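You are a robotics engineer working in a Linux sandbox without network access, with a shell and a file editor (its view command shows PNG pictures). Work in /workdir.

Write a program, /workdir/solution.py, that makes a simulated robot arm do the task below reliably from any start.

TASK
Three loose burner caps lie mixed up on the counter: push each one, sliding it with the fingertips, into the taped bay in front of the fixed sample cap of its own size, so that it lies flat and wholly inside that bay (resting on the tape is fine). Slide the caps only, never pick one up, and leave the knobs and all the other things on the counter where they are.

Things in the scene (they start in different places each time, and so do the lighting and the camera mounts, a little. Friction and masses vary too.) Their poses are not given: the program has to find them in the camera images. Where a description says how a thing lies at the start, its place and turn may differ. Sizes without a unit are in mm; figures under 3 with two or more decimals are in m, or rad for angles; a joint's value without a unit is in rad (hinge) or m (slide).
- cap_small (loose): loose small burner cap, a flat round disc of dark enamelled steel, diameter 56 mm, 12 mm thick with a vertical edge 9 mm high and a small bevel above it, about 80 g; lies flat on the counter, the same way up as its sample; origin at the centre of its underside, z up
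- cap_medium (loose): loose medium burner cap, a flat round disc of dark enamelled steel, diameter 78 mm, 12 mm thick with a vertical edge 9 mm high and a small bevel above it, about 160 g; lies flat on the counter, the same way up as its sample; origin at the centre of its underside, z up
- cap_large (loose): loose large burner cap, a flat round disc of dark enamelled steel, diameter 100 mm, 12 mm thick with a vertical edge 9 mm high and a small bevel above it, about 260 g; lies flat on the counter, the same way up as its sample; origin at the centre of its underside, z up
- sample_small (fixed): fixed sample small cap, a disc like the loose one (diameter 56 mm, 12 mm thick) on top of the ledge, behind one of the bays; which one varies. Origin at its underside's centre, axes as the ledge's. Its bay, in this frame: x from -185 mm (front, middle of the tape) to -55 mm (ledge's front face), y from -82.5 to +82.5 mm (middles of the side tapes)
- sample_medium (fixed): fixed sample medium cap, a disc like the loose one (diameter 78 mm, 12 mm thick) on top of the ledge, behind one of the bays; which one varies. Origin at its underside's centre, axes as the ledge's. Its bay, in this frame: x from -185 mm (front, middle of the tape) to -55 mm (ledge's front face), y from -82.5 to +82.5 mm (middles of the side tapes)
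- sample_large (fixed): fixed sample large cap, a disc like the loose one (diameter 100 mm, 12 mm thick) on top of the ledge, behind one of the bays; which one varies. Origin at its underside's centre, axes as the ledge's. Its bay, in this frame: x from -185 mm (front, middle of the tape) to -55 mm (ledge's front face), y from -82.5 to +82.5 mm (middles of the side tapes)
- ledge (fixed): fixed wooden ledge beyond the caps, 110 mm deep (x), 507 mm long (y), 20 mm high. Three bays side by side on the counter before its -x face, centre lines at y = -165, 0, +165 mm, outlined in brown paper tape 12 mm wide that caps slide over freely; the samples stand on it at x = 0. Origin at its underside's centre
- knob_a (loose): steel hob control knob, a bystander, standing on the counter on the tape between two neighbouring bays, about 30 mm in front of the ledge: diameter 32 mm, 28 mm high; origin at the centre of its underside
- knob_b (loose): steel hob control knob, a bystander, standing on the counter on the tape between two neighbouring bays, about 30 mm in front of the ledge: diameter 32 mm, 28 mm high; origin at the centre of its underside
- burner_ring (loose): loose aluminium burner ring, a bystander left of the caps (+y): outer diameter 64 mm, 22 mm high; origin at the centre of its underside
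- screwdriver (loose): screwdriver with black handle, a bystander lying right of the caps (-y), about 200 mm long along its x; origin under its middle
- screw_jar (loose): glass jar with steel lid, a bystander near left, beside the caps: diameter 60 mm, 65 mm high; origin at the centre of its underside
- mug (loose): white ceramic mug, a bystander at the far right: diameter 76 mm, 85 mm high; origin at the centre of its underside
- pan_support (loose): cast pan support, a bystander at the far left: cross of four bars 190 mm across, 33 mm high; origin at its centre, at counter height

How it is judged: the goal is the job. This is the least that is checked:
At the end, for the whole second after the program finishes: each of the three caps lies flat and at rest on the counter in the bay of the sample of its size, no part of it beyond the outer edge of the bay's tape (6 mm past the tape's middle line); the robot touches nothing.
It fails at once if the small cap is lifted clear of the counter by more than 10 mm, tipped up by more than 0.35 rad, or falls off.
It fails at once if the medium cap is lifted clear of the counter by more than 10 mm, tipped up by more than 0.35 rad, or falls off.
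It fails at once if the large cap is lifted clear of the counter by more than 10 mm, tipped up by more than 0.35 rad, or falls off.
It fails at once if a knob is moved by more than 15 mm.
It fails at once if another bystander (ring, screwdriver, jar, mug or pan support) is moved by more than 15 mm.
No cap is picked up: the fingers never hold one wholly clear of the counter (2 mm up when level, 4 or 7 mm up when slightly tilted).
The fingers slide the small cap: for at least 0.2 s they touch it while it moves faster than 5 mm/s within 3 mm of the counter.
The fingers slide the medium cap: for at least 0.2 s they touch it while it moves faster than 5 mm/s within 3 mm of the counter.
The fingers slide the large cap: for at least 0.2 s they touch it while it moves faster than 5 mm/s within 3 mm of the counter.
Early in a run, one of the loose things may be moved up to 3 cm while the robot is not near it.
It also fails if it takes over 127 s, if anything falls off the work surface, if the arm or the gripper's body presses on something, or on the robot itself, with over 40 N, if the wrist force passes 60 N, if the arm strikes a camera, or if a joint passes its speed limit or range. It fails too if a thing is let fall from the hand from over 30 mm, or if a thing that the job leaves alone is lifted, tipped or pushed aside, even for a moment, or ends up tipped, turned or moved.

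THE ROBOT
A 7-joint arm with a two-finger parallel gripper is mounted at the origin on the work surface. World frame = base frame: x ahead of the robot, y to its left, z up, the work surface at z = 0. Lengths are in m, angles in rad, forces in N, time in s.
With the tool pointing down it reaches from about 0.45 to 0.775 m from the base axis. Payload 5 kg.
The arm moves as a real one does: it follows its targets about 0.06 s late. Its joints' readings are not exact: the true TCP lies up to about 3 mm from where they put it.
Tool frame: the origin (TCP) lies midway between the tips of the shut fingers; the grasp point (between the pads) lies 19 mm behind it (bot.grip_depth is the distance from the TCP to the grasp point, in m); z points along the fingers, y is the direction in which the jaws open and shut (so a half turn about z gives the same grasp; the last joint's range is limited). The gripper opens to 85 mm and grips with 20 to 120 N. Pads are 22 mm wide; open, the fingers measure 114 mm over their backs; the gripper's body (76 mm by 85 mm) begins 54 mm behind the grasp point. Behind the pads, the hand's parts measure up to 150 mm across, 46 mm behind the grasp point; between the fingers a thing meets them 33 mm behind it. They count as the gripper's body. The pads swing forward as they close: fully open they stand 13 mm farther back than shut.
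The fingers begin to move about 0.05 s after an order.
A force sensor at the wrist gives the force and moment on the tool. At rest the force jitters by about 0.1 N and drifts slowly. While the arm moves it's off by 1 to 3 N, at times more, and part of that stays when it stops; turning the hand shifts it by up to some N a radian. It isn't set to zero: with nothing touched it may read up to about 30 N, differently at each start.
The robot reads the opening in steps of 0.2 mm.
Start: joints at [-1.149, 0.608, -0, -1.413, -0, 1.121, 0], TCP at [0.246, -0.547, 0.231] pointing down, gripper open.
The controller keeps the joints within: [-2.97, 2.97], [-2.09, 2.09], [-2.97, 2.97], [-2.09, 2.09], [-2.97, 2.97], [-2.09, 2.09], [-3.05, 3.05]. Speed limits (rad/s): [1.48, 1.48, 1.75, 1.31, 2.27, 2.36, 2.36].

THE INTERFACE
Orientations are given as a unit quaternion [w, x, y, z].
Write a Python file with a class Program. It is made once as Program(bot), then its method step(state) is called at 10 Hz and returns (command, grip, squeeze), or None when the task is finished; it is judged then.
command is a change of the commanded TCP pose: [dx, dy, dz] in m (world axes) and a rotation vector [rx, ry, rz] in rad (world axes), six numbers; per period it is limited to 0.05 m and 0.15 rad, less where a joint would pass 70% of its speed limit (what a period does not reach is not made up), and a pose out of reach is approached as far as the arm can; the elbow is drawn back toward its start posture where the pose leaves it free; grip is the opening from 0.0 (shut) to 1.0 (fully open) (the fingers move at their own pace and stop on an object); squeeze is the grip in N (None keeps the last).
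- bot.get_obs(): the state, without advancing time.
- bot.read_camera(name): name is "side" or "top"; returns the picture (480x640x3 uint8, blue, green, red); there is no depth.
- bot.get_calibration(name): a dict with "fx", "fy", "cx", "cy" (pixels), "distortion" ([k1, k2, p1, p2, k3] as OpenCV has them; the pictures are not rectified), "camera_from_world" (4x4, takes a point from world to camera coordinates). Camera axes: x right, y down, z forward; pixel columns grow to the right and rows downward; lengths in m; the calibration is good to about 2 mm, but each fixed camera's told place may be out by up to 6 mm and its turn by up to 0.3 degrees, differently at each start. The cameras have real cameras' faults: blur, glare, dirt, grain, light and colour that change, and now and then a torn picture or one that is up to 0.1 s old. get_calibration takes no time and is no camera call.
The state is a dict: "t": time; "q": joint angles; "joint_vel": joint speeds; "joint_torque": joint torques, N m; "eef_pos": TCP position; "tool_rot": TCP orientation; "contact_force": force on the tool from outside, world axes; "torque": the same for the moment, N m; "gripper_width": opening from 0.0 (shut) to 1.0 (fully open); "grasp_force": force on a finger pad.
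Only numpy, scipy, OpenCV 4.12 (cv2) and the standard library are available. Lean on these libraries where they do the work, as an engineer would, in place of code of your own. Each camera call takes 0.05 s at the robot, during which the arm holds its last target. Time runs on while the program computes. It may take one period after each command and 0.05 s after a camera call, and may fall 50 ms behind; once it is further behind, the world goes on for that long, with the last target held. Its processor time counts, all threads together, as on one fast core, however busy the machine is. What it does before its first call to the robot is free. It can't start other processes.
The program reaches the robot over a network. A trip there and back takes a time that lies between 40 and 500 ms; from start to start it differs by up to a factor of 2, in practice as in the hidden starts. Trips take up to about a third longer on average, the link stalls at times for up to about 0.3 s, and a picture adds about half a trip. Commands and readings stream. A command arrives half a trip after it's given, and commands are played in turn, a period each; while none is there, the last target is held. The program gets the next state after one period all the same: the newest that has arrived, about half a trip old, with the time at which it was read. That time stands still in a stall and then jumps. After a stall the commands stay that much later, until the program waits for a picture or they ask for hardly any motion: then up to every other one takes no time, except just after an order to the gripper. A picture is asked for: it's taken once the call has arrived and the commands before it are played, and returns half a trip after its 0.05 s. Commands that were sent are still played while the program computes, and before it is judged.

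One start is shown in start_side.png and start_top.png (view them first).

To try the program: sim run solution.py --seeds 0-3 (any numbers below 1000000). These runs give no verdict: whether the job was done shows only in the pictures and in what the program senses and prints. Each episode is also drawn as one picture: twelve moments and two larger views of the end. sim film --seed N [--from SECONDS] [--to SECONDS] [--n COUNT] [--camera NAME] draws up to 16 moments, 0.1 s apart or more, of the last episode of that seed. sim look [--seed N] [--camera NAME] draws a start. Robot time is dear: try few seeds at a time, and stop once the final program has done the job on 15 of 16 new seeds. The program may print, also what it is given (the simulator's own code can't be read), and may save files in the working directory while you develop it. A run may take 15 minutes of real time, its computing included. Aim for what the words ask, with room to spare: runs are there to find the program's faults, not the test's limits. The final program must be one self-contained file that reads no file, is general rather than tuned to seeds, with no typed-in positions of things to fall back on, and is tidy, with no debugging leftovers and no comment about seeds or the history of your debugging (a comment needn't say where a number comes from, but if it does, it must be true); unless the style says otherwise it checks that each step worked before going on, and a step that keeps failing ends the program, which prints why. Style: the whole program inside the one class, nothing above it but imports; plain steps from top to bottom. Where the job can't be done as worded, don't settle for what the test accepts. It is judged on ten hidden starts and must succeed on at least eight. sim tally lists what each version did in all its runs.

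View /workdir/start_side.png

View /workdir/start_top.png

```bash
cd /workdir; ls -la; sim --help; python3 --version; nproc
```

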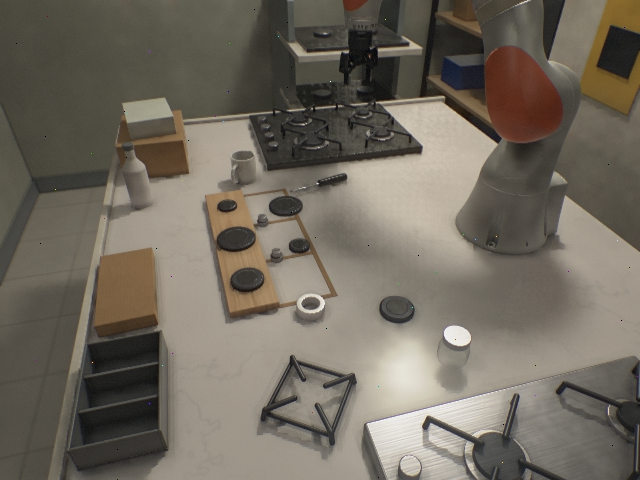

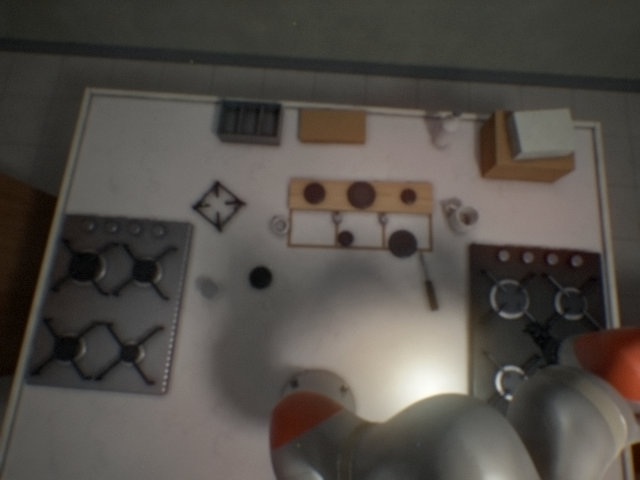

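```text
total 768
drwxr-xr-x  3 agent agent   4096 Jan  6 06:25 .
drwxr-xr-x 23 root  root    4096 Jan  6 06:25 ..
drwxr-xr-x  2 agent agent   4096 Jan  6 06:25 pics
-rw-r--r--  1 agent agent 409404 Jan  1  1970 start_side.png
-rw-r--r--  1 agent agent 362279 Jan  1  1970 start_top.png
usage: sim [-h] {run,look,film,tally} ...

positional arguments:
  {run,look,film,tally}

options:
  -h, --help            show this help message and exit
Python 3.13.15
4
```

```bash
cd /workdir; sim run --help; sim look --help; sim film --help; sim tally --help; ls pics; python3 -c "import cv2,scipy,numpy;print(cv2.__version__,scipy.__version__,numpy.__version__)"; pip list 2>/dev/null
```

```text
usage: sim run [-h] [--seeds SEEDS] [--film] program

positional arguments:
  program

options:
  -h, --help     show this help message and exit
  --seeds SEEDS
  --film
usage: sim look [-h] [--seed SEED] [--camera CAMERA]

options:
  -h, --help       show this help message and exit
  --seed SEED
  --camera CAMERA
usage: sim film [-h] [--seed SEED] [--from START] [--to STOP] [--n N]
                [--camera CAMERA]

options:
  -h, --help       show this help message and exit
  --seed SEED
  --from START
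  --to STOP
  --n N
  --camera CAMERA
usage: sim tally [-h] [program]

positional arguments:
  program

options:
  -h, --help  show this help message and exit
4.12.0 1.16.1 2.3.5
```

```bash
cd /workdir; for s in 0 1 2 3 4 5; do sim look --seed $s; done; ls pics
```

```text
picture: /workdir/pics/look_1.png
picture: /workdir/pics/look_2.png
picture: /workdir/pics/look_3.png
picture: /workdir/pics/look_4.png
picture: /workdir/pics/look_5.png
picture: /workdir/pics/look_6.png
look_1.png
look_2.png
look_3.png
look_4.png
look_5.png
look_6.png
```

View /workdir/pics/look_1.png

```bash
cd /workdir; python3 -c "
import cv2
print(cv2.imread('pics/look_1.png').shape)"
```

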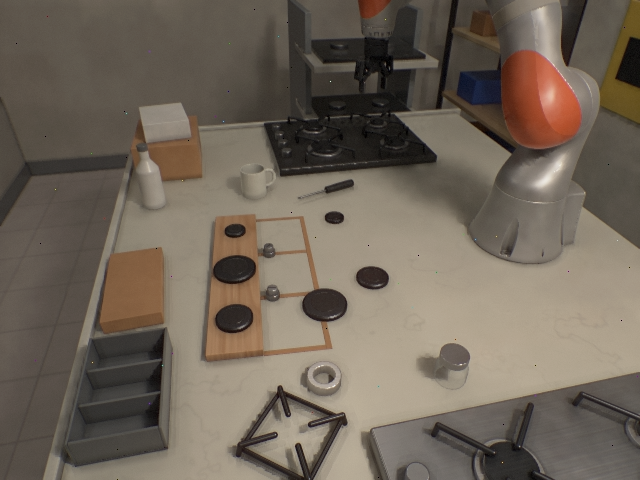

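```text
(480, 640, 3)
```

```bash
cd /workdir; mkdir -p data; cat > capture.py <<'E'
import numpy as np, cv2, pickle, os, glob
class Program:
    def __init__(s,bot):
        s.bot=bot
    def step(s,state):
        b=s.bot
        d={'state':state}
        for n in('top','side'):
            d[n+'_cal']=b.get_calibration(n)
            d[n]=[]
        ts=[]
        for i in range(3):
            for n in('top','side'):
                d[n].append(b.read_camera(n)); ts.append(b.get_obs()['t'])
        print(ts, b.grip_depth,[a for a in dir(b) if a[0]!='_'])
        k=len(glob.glob('/workdir/data/cap_*.pkl'))
        print(k,os.getcwd())
        if k==0: print(state,d['top_cal'],d['side_cal'])
        pickle.dump(d,open('/workdir/data/cap_%03d_%d.pkl'%(k,int(d['top_cal']['camera_from_world'][0][3]*1e6)%1000),'wb'))
        return None
E
time sim run capture.py --seeds 0-3; ls data pics
```

```text
seed 0: ran (4.86 s)
  peaks (forces smoothed over 0.04 s; joint_speed as a share of its limit): {'wrist_N': 0.03, 'joint_speed': 0.0}
  printed:
    [0.3833, 1.0083, 1.55, 2.0917, 2.7333, 3.375] 0.0187 ['PlanningError', 'get_calibration', 'get_obs', 'grip_depth', 'read_camera']
    3 /workdir
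seed 1: ran (4.63 s)
  peaks (forces smoothed over 0.04 s; joint_speed as a share of its limit): {'wrist_N': 0.03, 'joint_speed': 0.0}
  printed:
    [0.3583, 0.9667, 1.5167, 2.0417, 2.5917, 3.1833] 0.0187 ['PlanningError', 'get_calibration', 'get_obs', 'grip_depth', 'read_camera']
    2 /workdir
seed 2: ran (3.48 s)
  peaks (forces smoothed over 0.04 s; joint_speed as a share of its limit): {'wrist_N': 0.03, 'joint_speed': 0.0}
  printed:
    [0.2833, 0.6417, 1.0083, 1.3667, 1.725, 2.075] 0.0187 ['PlanningError', 'get_calibration', 'get_obs', 'grip_depth', 'read_camera']
    0 /workdir
    {'t': 0.0, 'q': array([-1.14898317e+00,  6.07805608e-01,  9.22841255e-06, -1.41319719e+00,
           -8.97544463e-06,  1.12061426e+00,  2.81132956e-06]), 'joint_vel': array([ 4.87852125e-04,  3.90854629e-04,  1.14217917e-03, -1.20475548e-03,
            4.95766580e-04, -5.55162102e-05,  2.26902664e-04]), 'joint_torque': array([-5.94041098e-02, -5.81084426e+01, -5.53987021e-01,  2.39506013e+01,
           -6.37098367e-01,  9.90066456e-03, -9.94010097e-03]), 'eef_pos': array([ 0.24564519, -0.54739306,  0.23131874]), 'tool_rot': array([-5.44996515e-06,  8.39471043e-01, -5.43404423e-01, -1.10058961e-05]), 'contact_force': array([ -0.35458351,  -3.15126542, -12.75910826]), 'torque': array([ 0.08771383, -0.18223232,  0.04075916]), 'grasp_force': 0.0, 'gripper_width': 1.0000585480093676} {'fx': 348.1066666666666, 'fy': 348.1066666666666, 'cx': 328.3533333333333, 'cy': 240.67333333333332, 'distortion': array([0., 0., 0., 0., 0.]), 'camera_from_world': array([[-0.10623427, -0.99433841,  0.00232447,  0.03786832],
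           [-0.97216442,  0.10337369, -0.21026227,  0.52707891],
           [ 0.20883156, -0.02459683, -0.97764225,  1.10391125],
           [ 0.        ,  0.        ,  0.        ,  1.        ]])} {'fx': 462.02, 'fy': 462.15999999999997, 'cx': 323.15333333333336, 'cy': 241.62666666666667, 'distortion': array([ 5.900e-03, -4.444e-02, -1.500e-04, -7.000e-05,  3.001e-02]), 'camera_from_world': array([[-0.97741265,  0.2113136 ,  0.00332793,  0.53583517],
           [ 0.12152067,  0.5748272 , -0.8092011 , -0.01924221],
           [-0.17290818, -0.79051898, -0.58752234,  1.27923638],
           [ 0.        ,  0.        ,  0.        ,  1.        ]])}
seed 3: ran (4.59 s)
  peaks (forces smoothed over 0.04 s; joint_speed as a share of its limit): {'wrist_N': 0.03, 'joint_speed': 0.0}
  printed:
    [0.375, 0.925, 1.5333, 2.025, 2.575, 3.1417] 0.0187 ['PlanningError', 'get_calibration', 'get_obs', 'grip_depth', 'read_camera']
    1 /workdir
4 run
data:
cap_000_868.pkl
cap_001_941.pkl
cap_002_757.pkl
cap_003_927.pkl

pics:
look_1.png
look_2.png
look_3.png
look_4.png
look_5.png
look_6.png

real	0m6.549s
user	0m0.027s
sys	0m0.000s
```

```bash
cd /workdir; mv data/cap_000* data/s02.pkl; mv data/cap_001* data/s03.pkl; mv data/cap_002* data/s01.pkl; mv data/cap_003* data/s00.pkl
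cat > capture.py <<'E'
import numpy as np, pickle
class Program:
    def __init__(s,bot):
        s.bot=bot
    def step(s,state):
        b=s.bot
        d={'state':state}
        for n in('top','side'):
            d[n+'_cal']=b.get_calibration(n)
            d[n]=[]
        for i in range(2):
            for n in('top','side'):
                d[n].append(b.read_camera(n))
        k=int(d['top'][0].sum())
        print('KEY',k)
        pickle.dump(d,open('/workdir/data/k%d.pkl'%k,'wb'))
        return None
E
sim run capture.py --seeds 4-19 > o.txt; awk '/^seed/{s=$2+0} /KEY/{printf "mv data/k%s.pkl data/s%02d.pkl\n",$2,s}' o.txt | sh; ls data
cat > rect.py <<'E'
import numpy as np, cv2, pickle, sys
def proj(cal,P):
    T=np.array(cal['camera_from_world']); K=np.array([[cal['fx'],0,cal['cx']],[0,cal['fy'],cal['cy']],[0,0,1]])
    return cv2.projectPoints(P.reshape(-1,3).astype(float),cv2.Rodrigues(T[:3,:3])[0],T[:3,3],K,np.array(cal['distortion']))[0].reshape(P.shape[:-1]+(2,))
def rect(img,cal,z,res=0.002):
    xs=np.arange(0.95,0.25,-res); ys=np.arange(0.5,-0.5,-res)
    X,Y=np.meshgrid(xs,ys,indexing='ij')
    uv=proj(cal,np.stack([X,Y,X*0+z],-1)).astype(np.float32)
    return cv2.remap(img,uv[...,0],uv[...,1],cv2.INTER_CUBIC)
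if __name__=='__main__':
  for g in range(3):
    rows=[]
    for s in range(g*8,min(20,g*8+8),2):
        r=[]
        for k in(s,s+1):
            d=pickle.load(open('data/s%02d.pkl'%k,'rb'))
            for n in('top','side'):
                im=rect(d[n][0],d[n+'_cal'],0.0); cv2.putText(im,str(k),(5,20),0,.7,(0,255,0),2); r.append(im)
        rows.append(np.hstack(r))
    cv2.imwrite('pics/rect%d.png'%g,np.vstack(rows))
E
python3 rect.py
```

View /workdir/pics/rect0.png

View /workdir/pics/rect1.png

View /workdir/pics/rect2.png

```text
s00.pkl
s01.pkl
s02.pkl
s03.pkl
s04.pkl
s05.pkl
s06.pkl
s07.pkl
s08.pkl
s09.pkl
s10.pkl
s11.pkl
s12.pkl
s13.pkl
s14.pkl
s15.pkl
s16.pkl
s17.pkl
s18.pkl
s19.pkl
```

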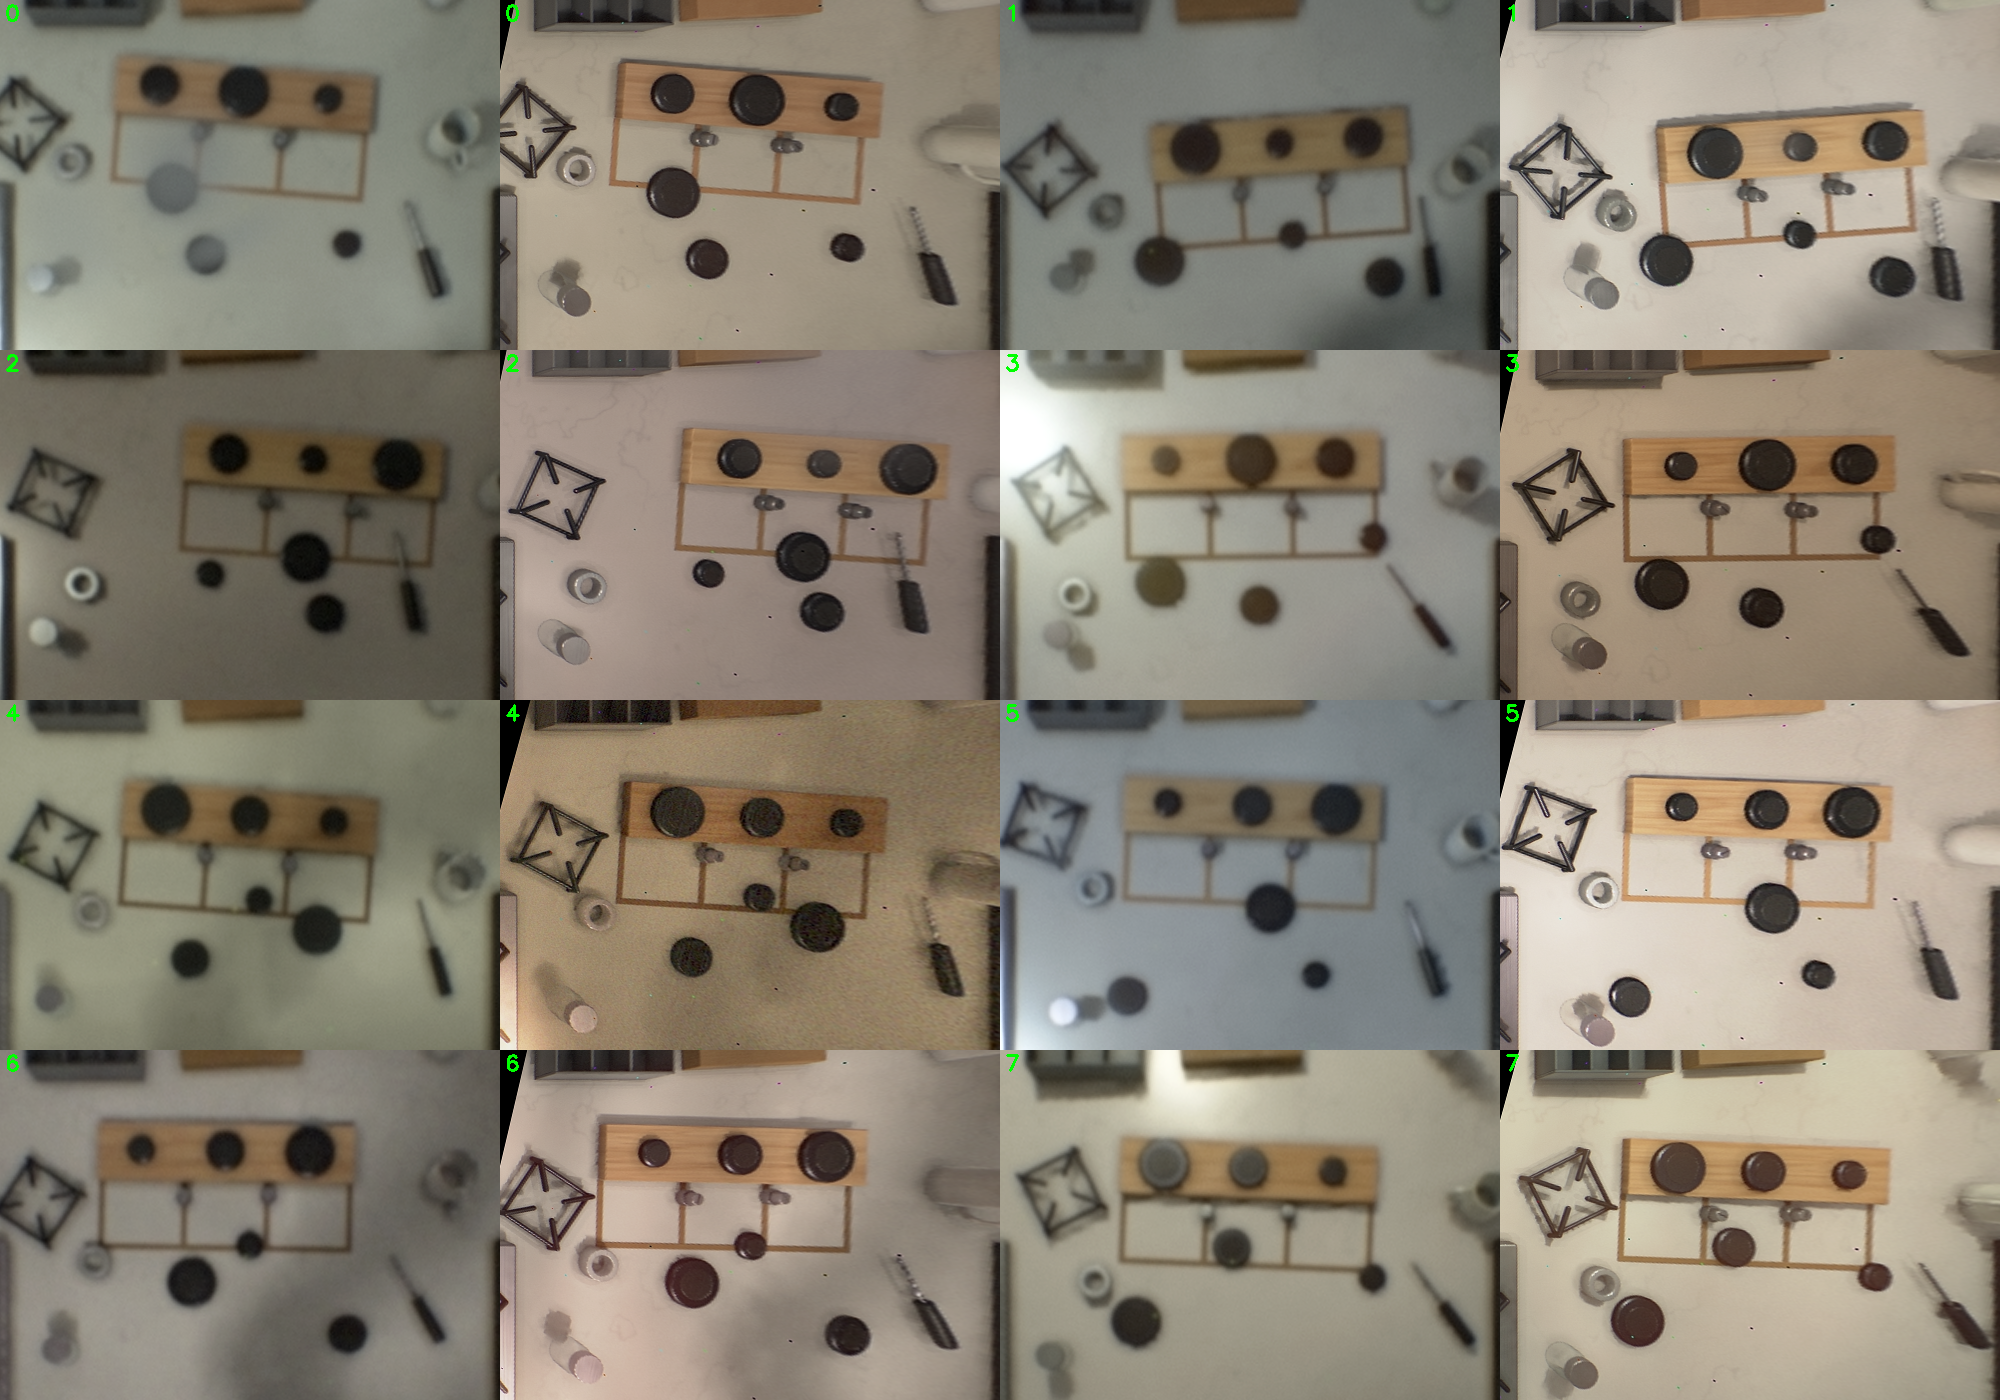

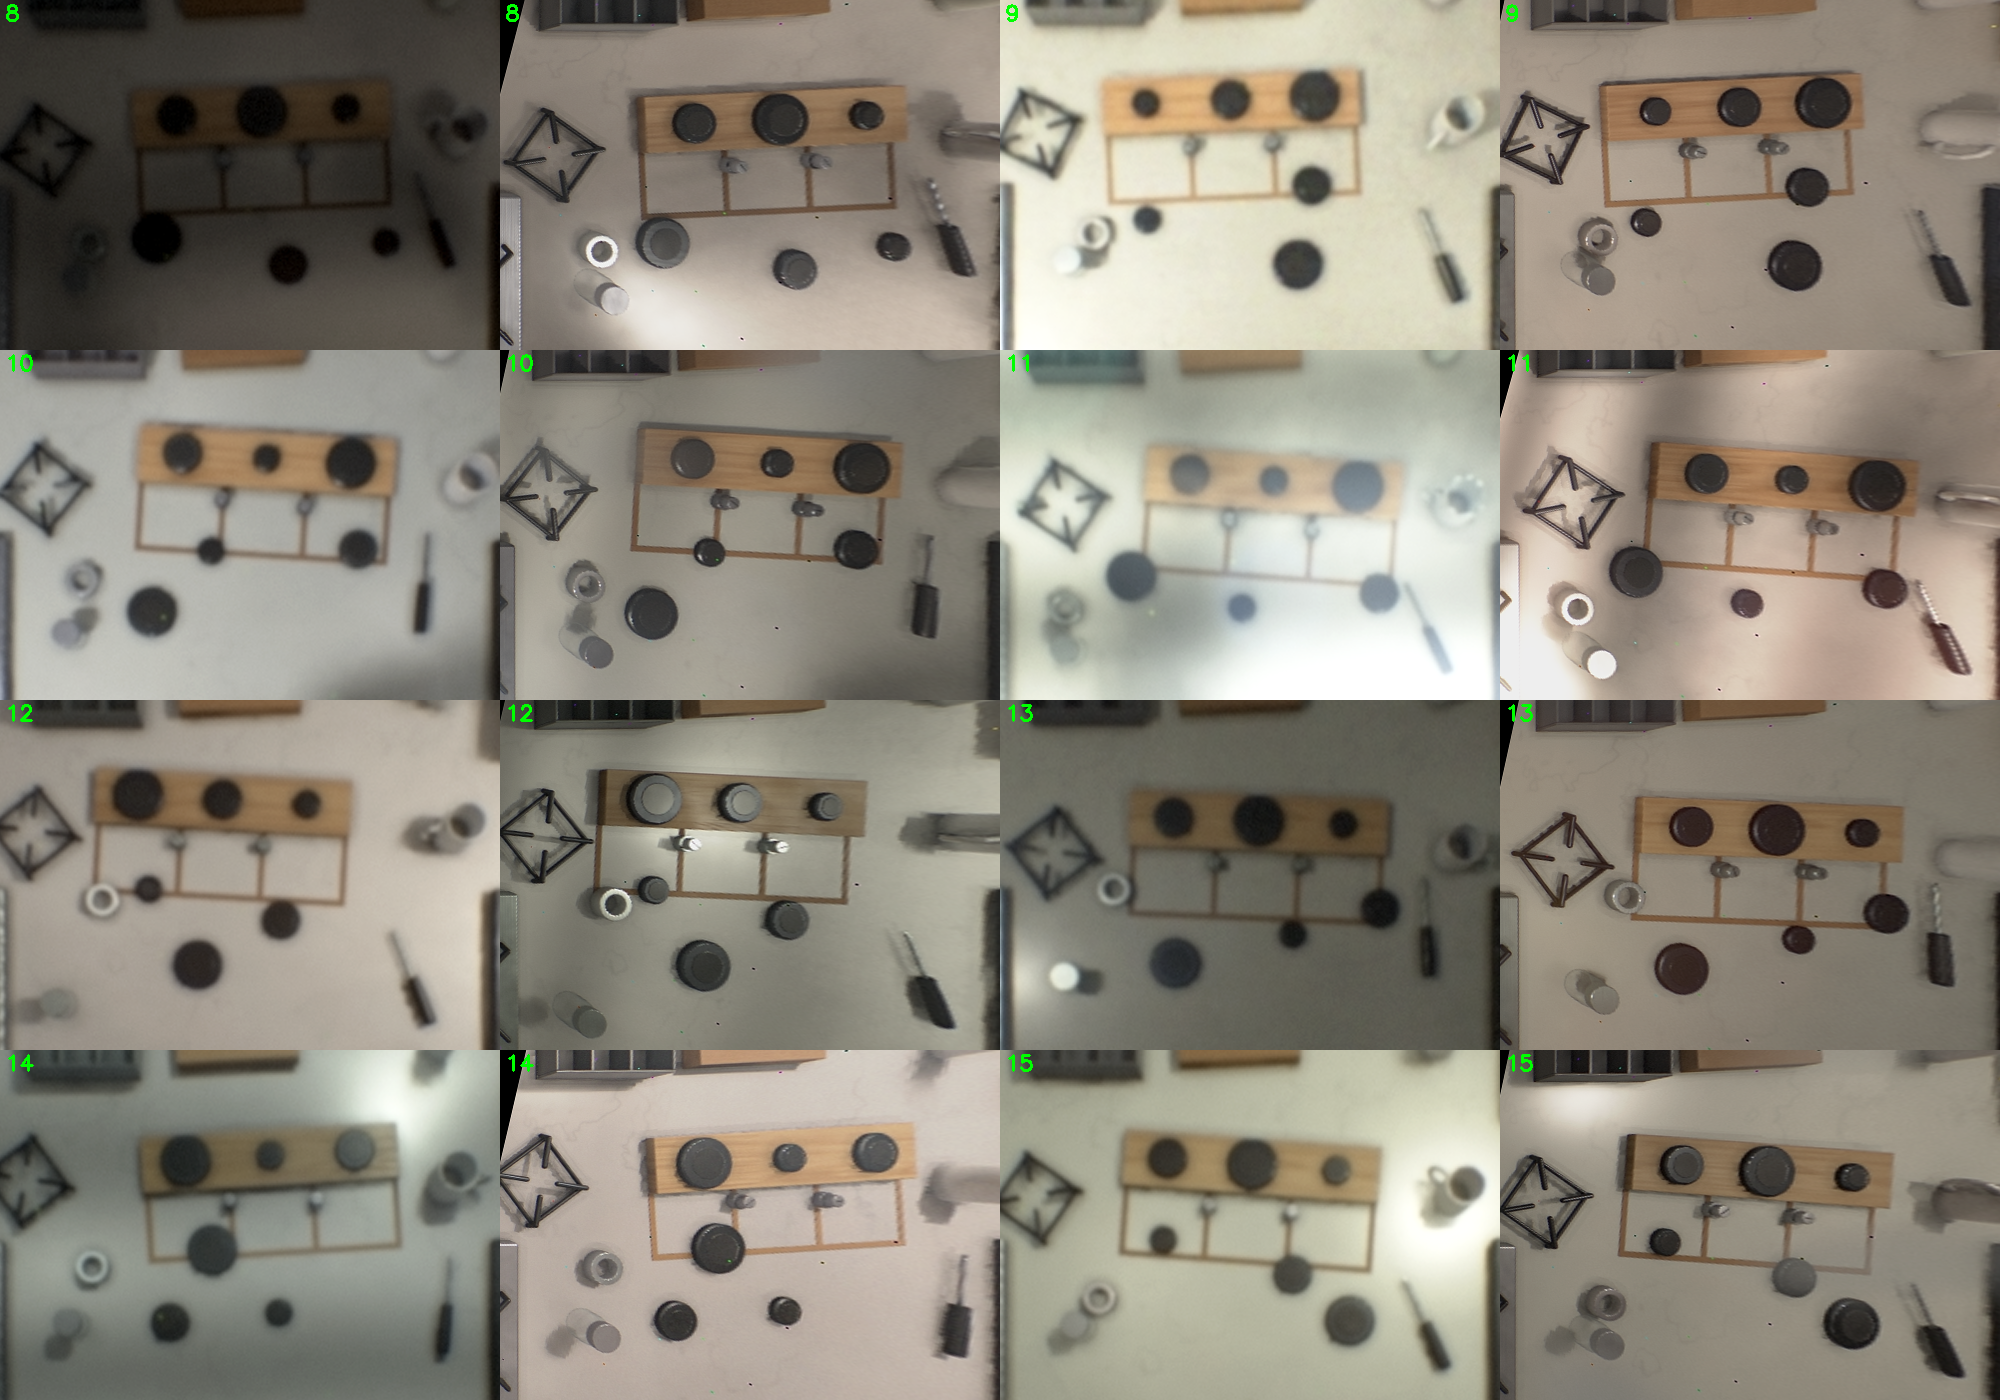

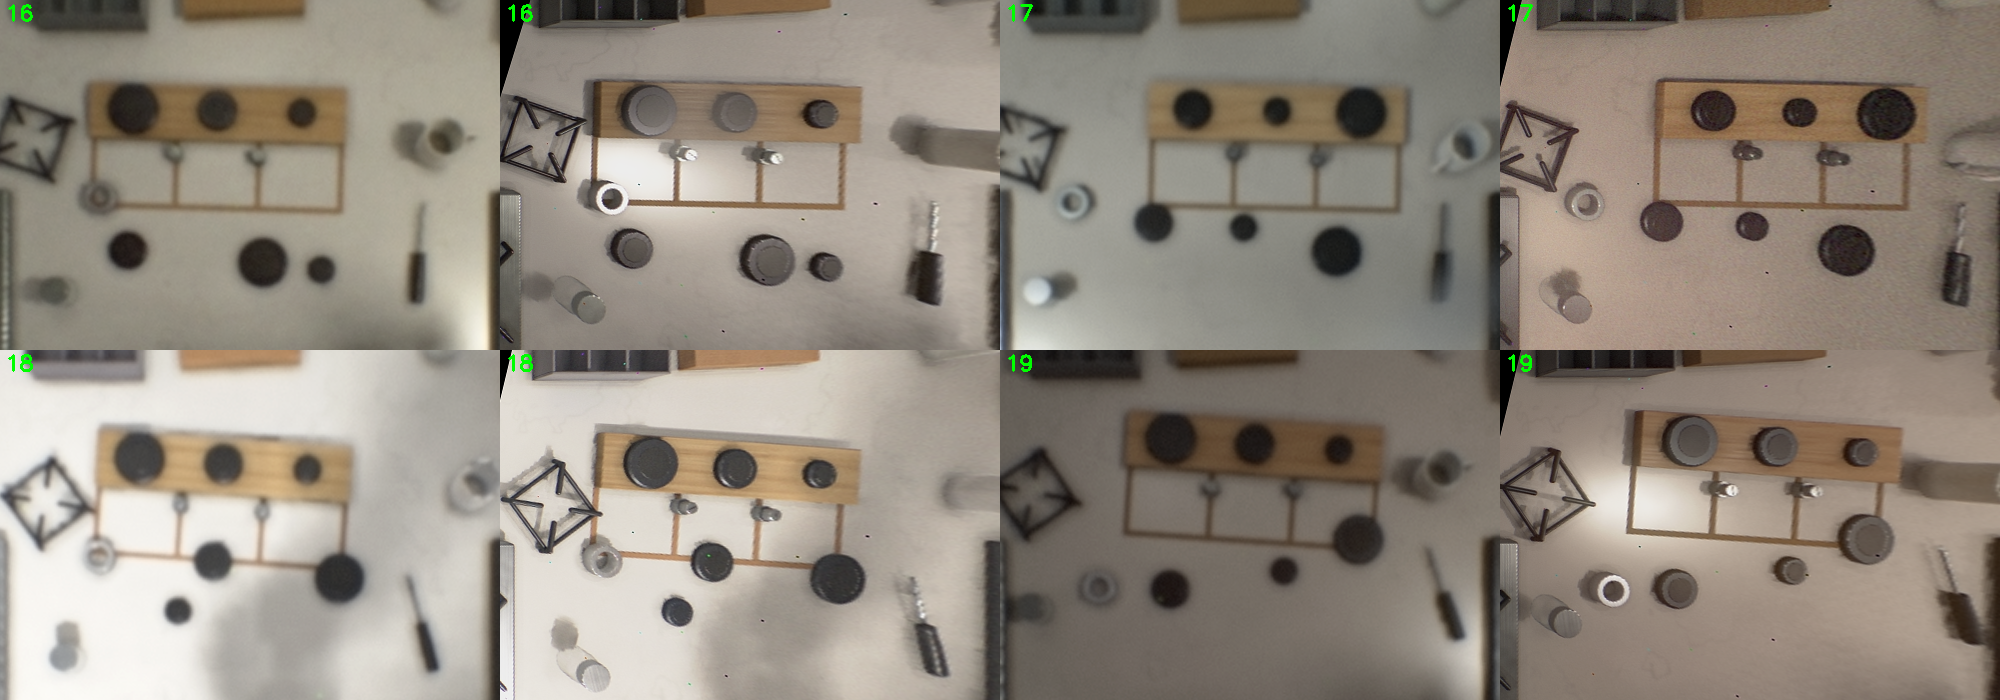

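```bash
cd /workdir; cat > z.py <<'E'
import numpy as np,cv2,pickle
from rect import proj
def R(d,n,z,x0,x1,y0,y1,res=0.0008):
    X,Y=np.meshgrid(np.arange(x1,x0,-res),np.arange(y1,y0,-res),indexing='ij')
    uv=proj(d[n+'_cal'],np.stack([X,Y,X*0+z],-1)).astype(np.float32)
    im=np.mean(d[n],0).astype(np.float32); im*=150/np.median(im[150:350,200:450])
    return np.clip(cv2.remap(im,uv[...,0],uv[...,1],cv2.INTER_CUBIC),0,255).astype(np.uint8)
d=pickle.load(open('data/s02.pkl','rb'));e=pickle.load(open('data/s05.pkl','rb'))
a=np.hstack([R(d,'top',0.005,.35,.8,-.45,-.05),R(d,'side',0.005,.35,.8,-.45,-.05),R(e,'side',0.005,.33,.78,-.5,-.1)])
b=np.hstack([R(e,'top',0.022,.3,.8,.1,.5),R(e,'side',0.022,.3,.8,.1,.5),R(e,'side',0.065,.3,.8,.1,.5)])
w=min(a.shape[1],b.shape[1])
cv2.imwrite('pics/z.png',np.vstack([a[:,:w],b[:,:w]]))
for n in('top','side'):
    T=d[n+'_cal']['camera_from_world'];print(-T[:3,:3].T@T[:3,3])
E
python3 z.py
```

View /workdir/pics/z.png

```text
[0.28589876 0.01032054 1.18996707]
[0.74726084 0.90909232 0.73422592]
```

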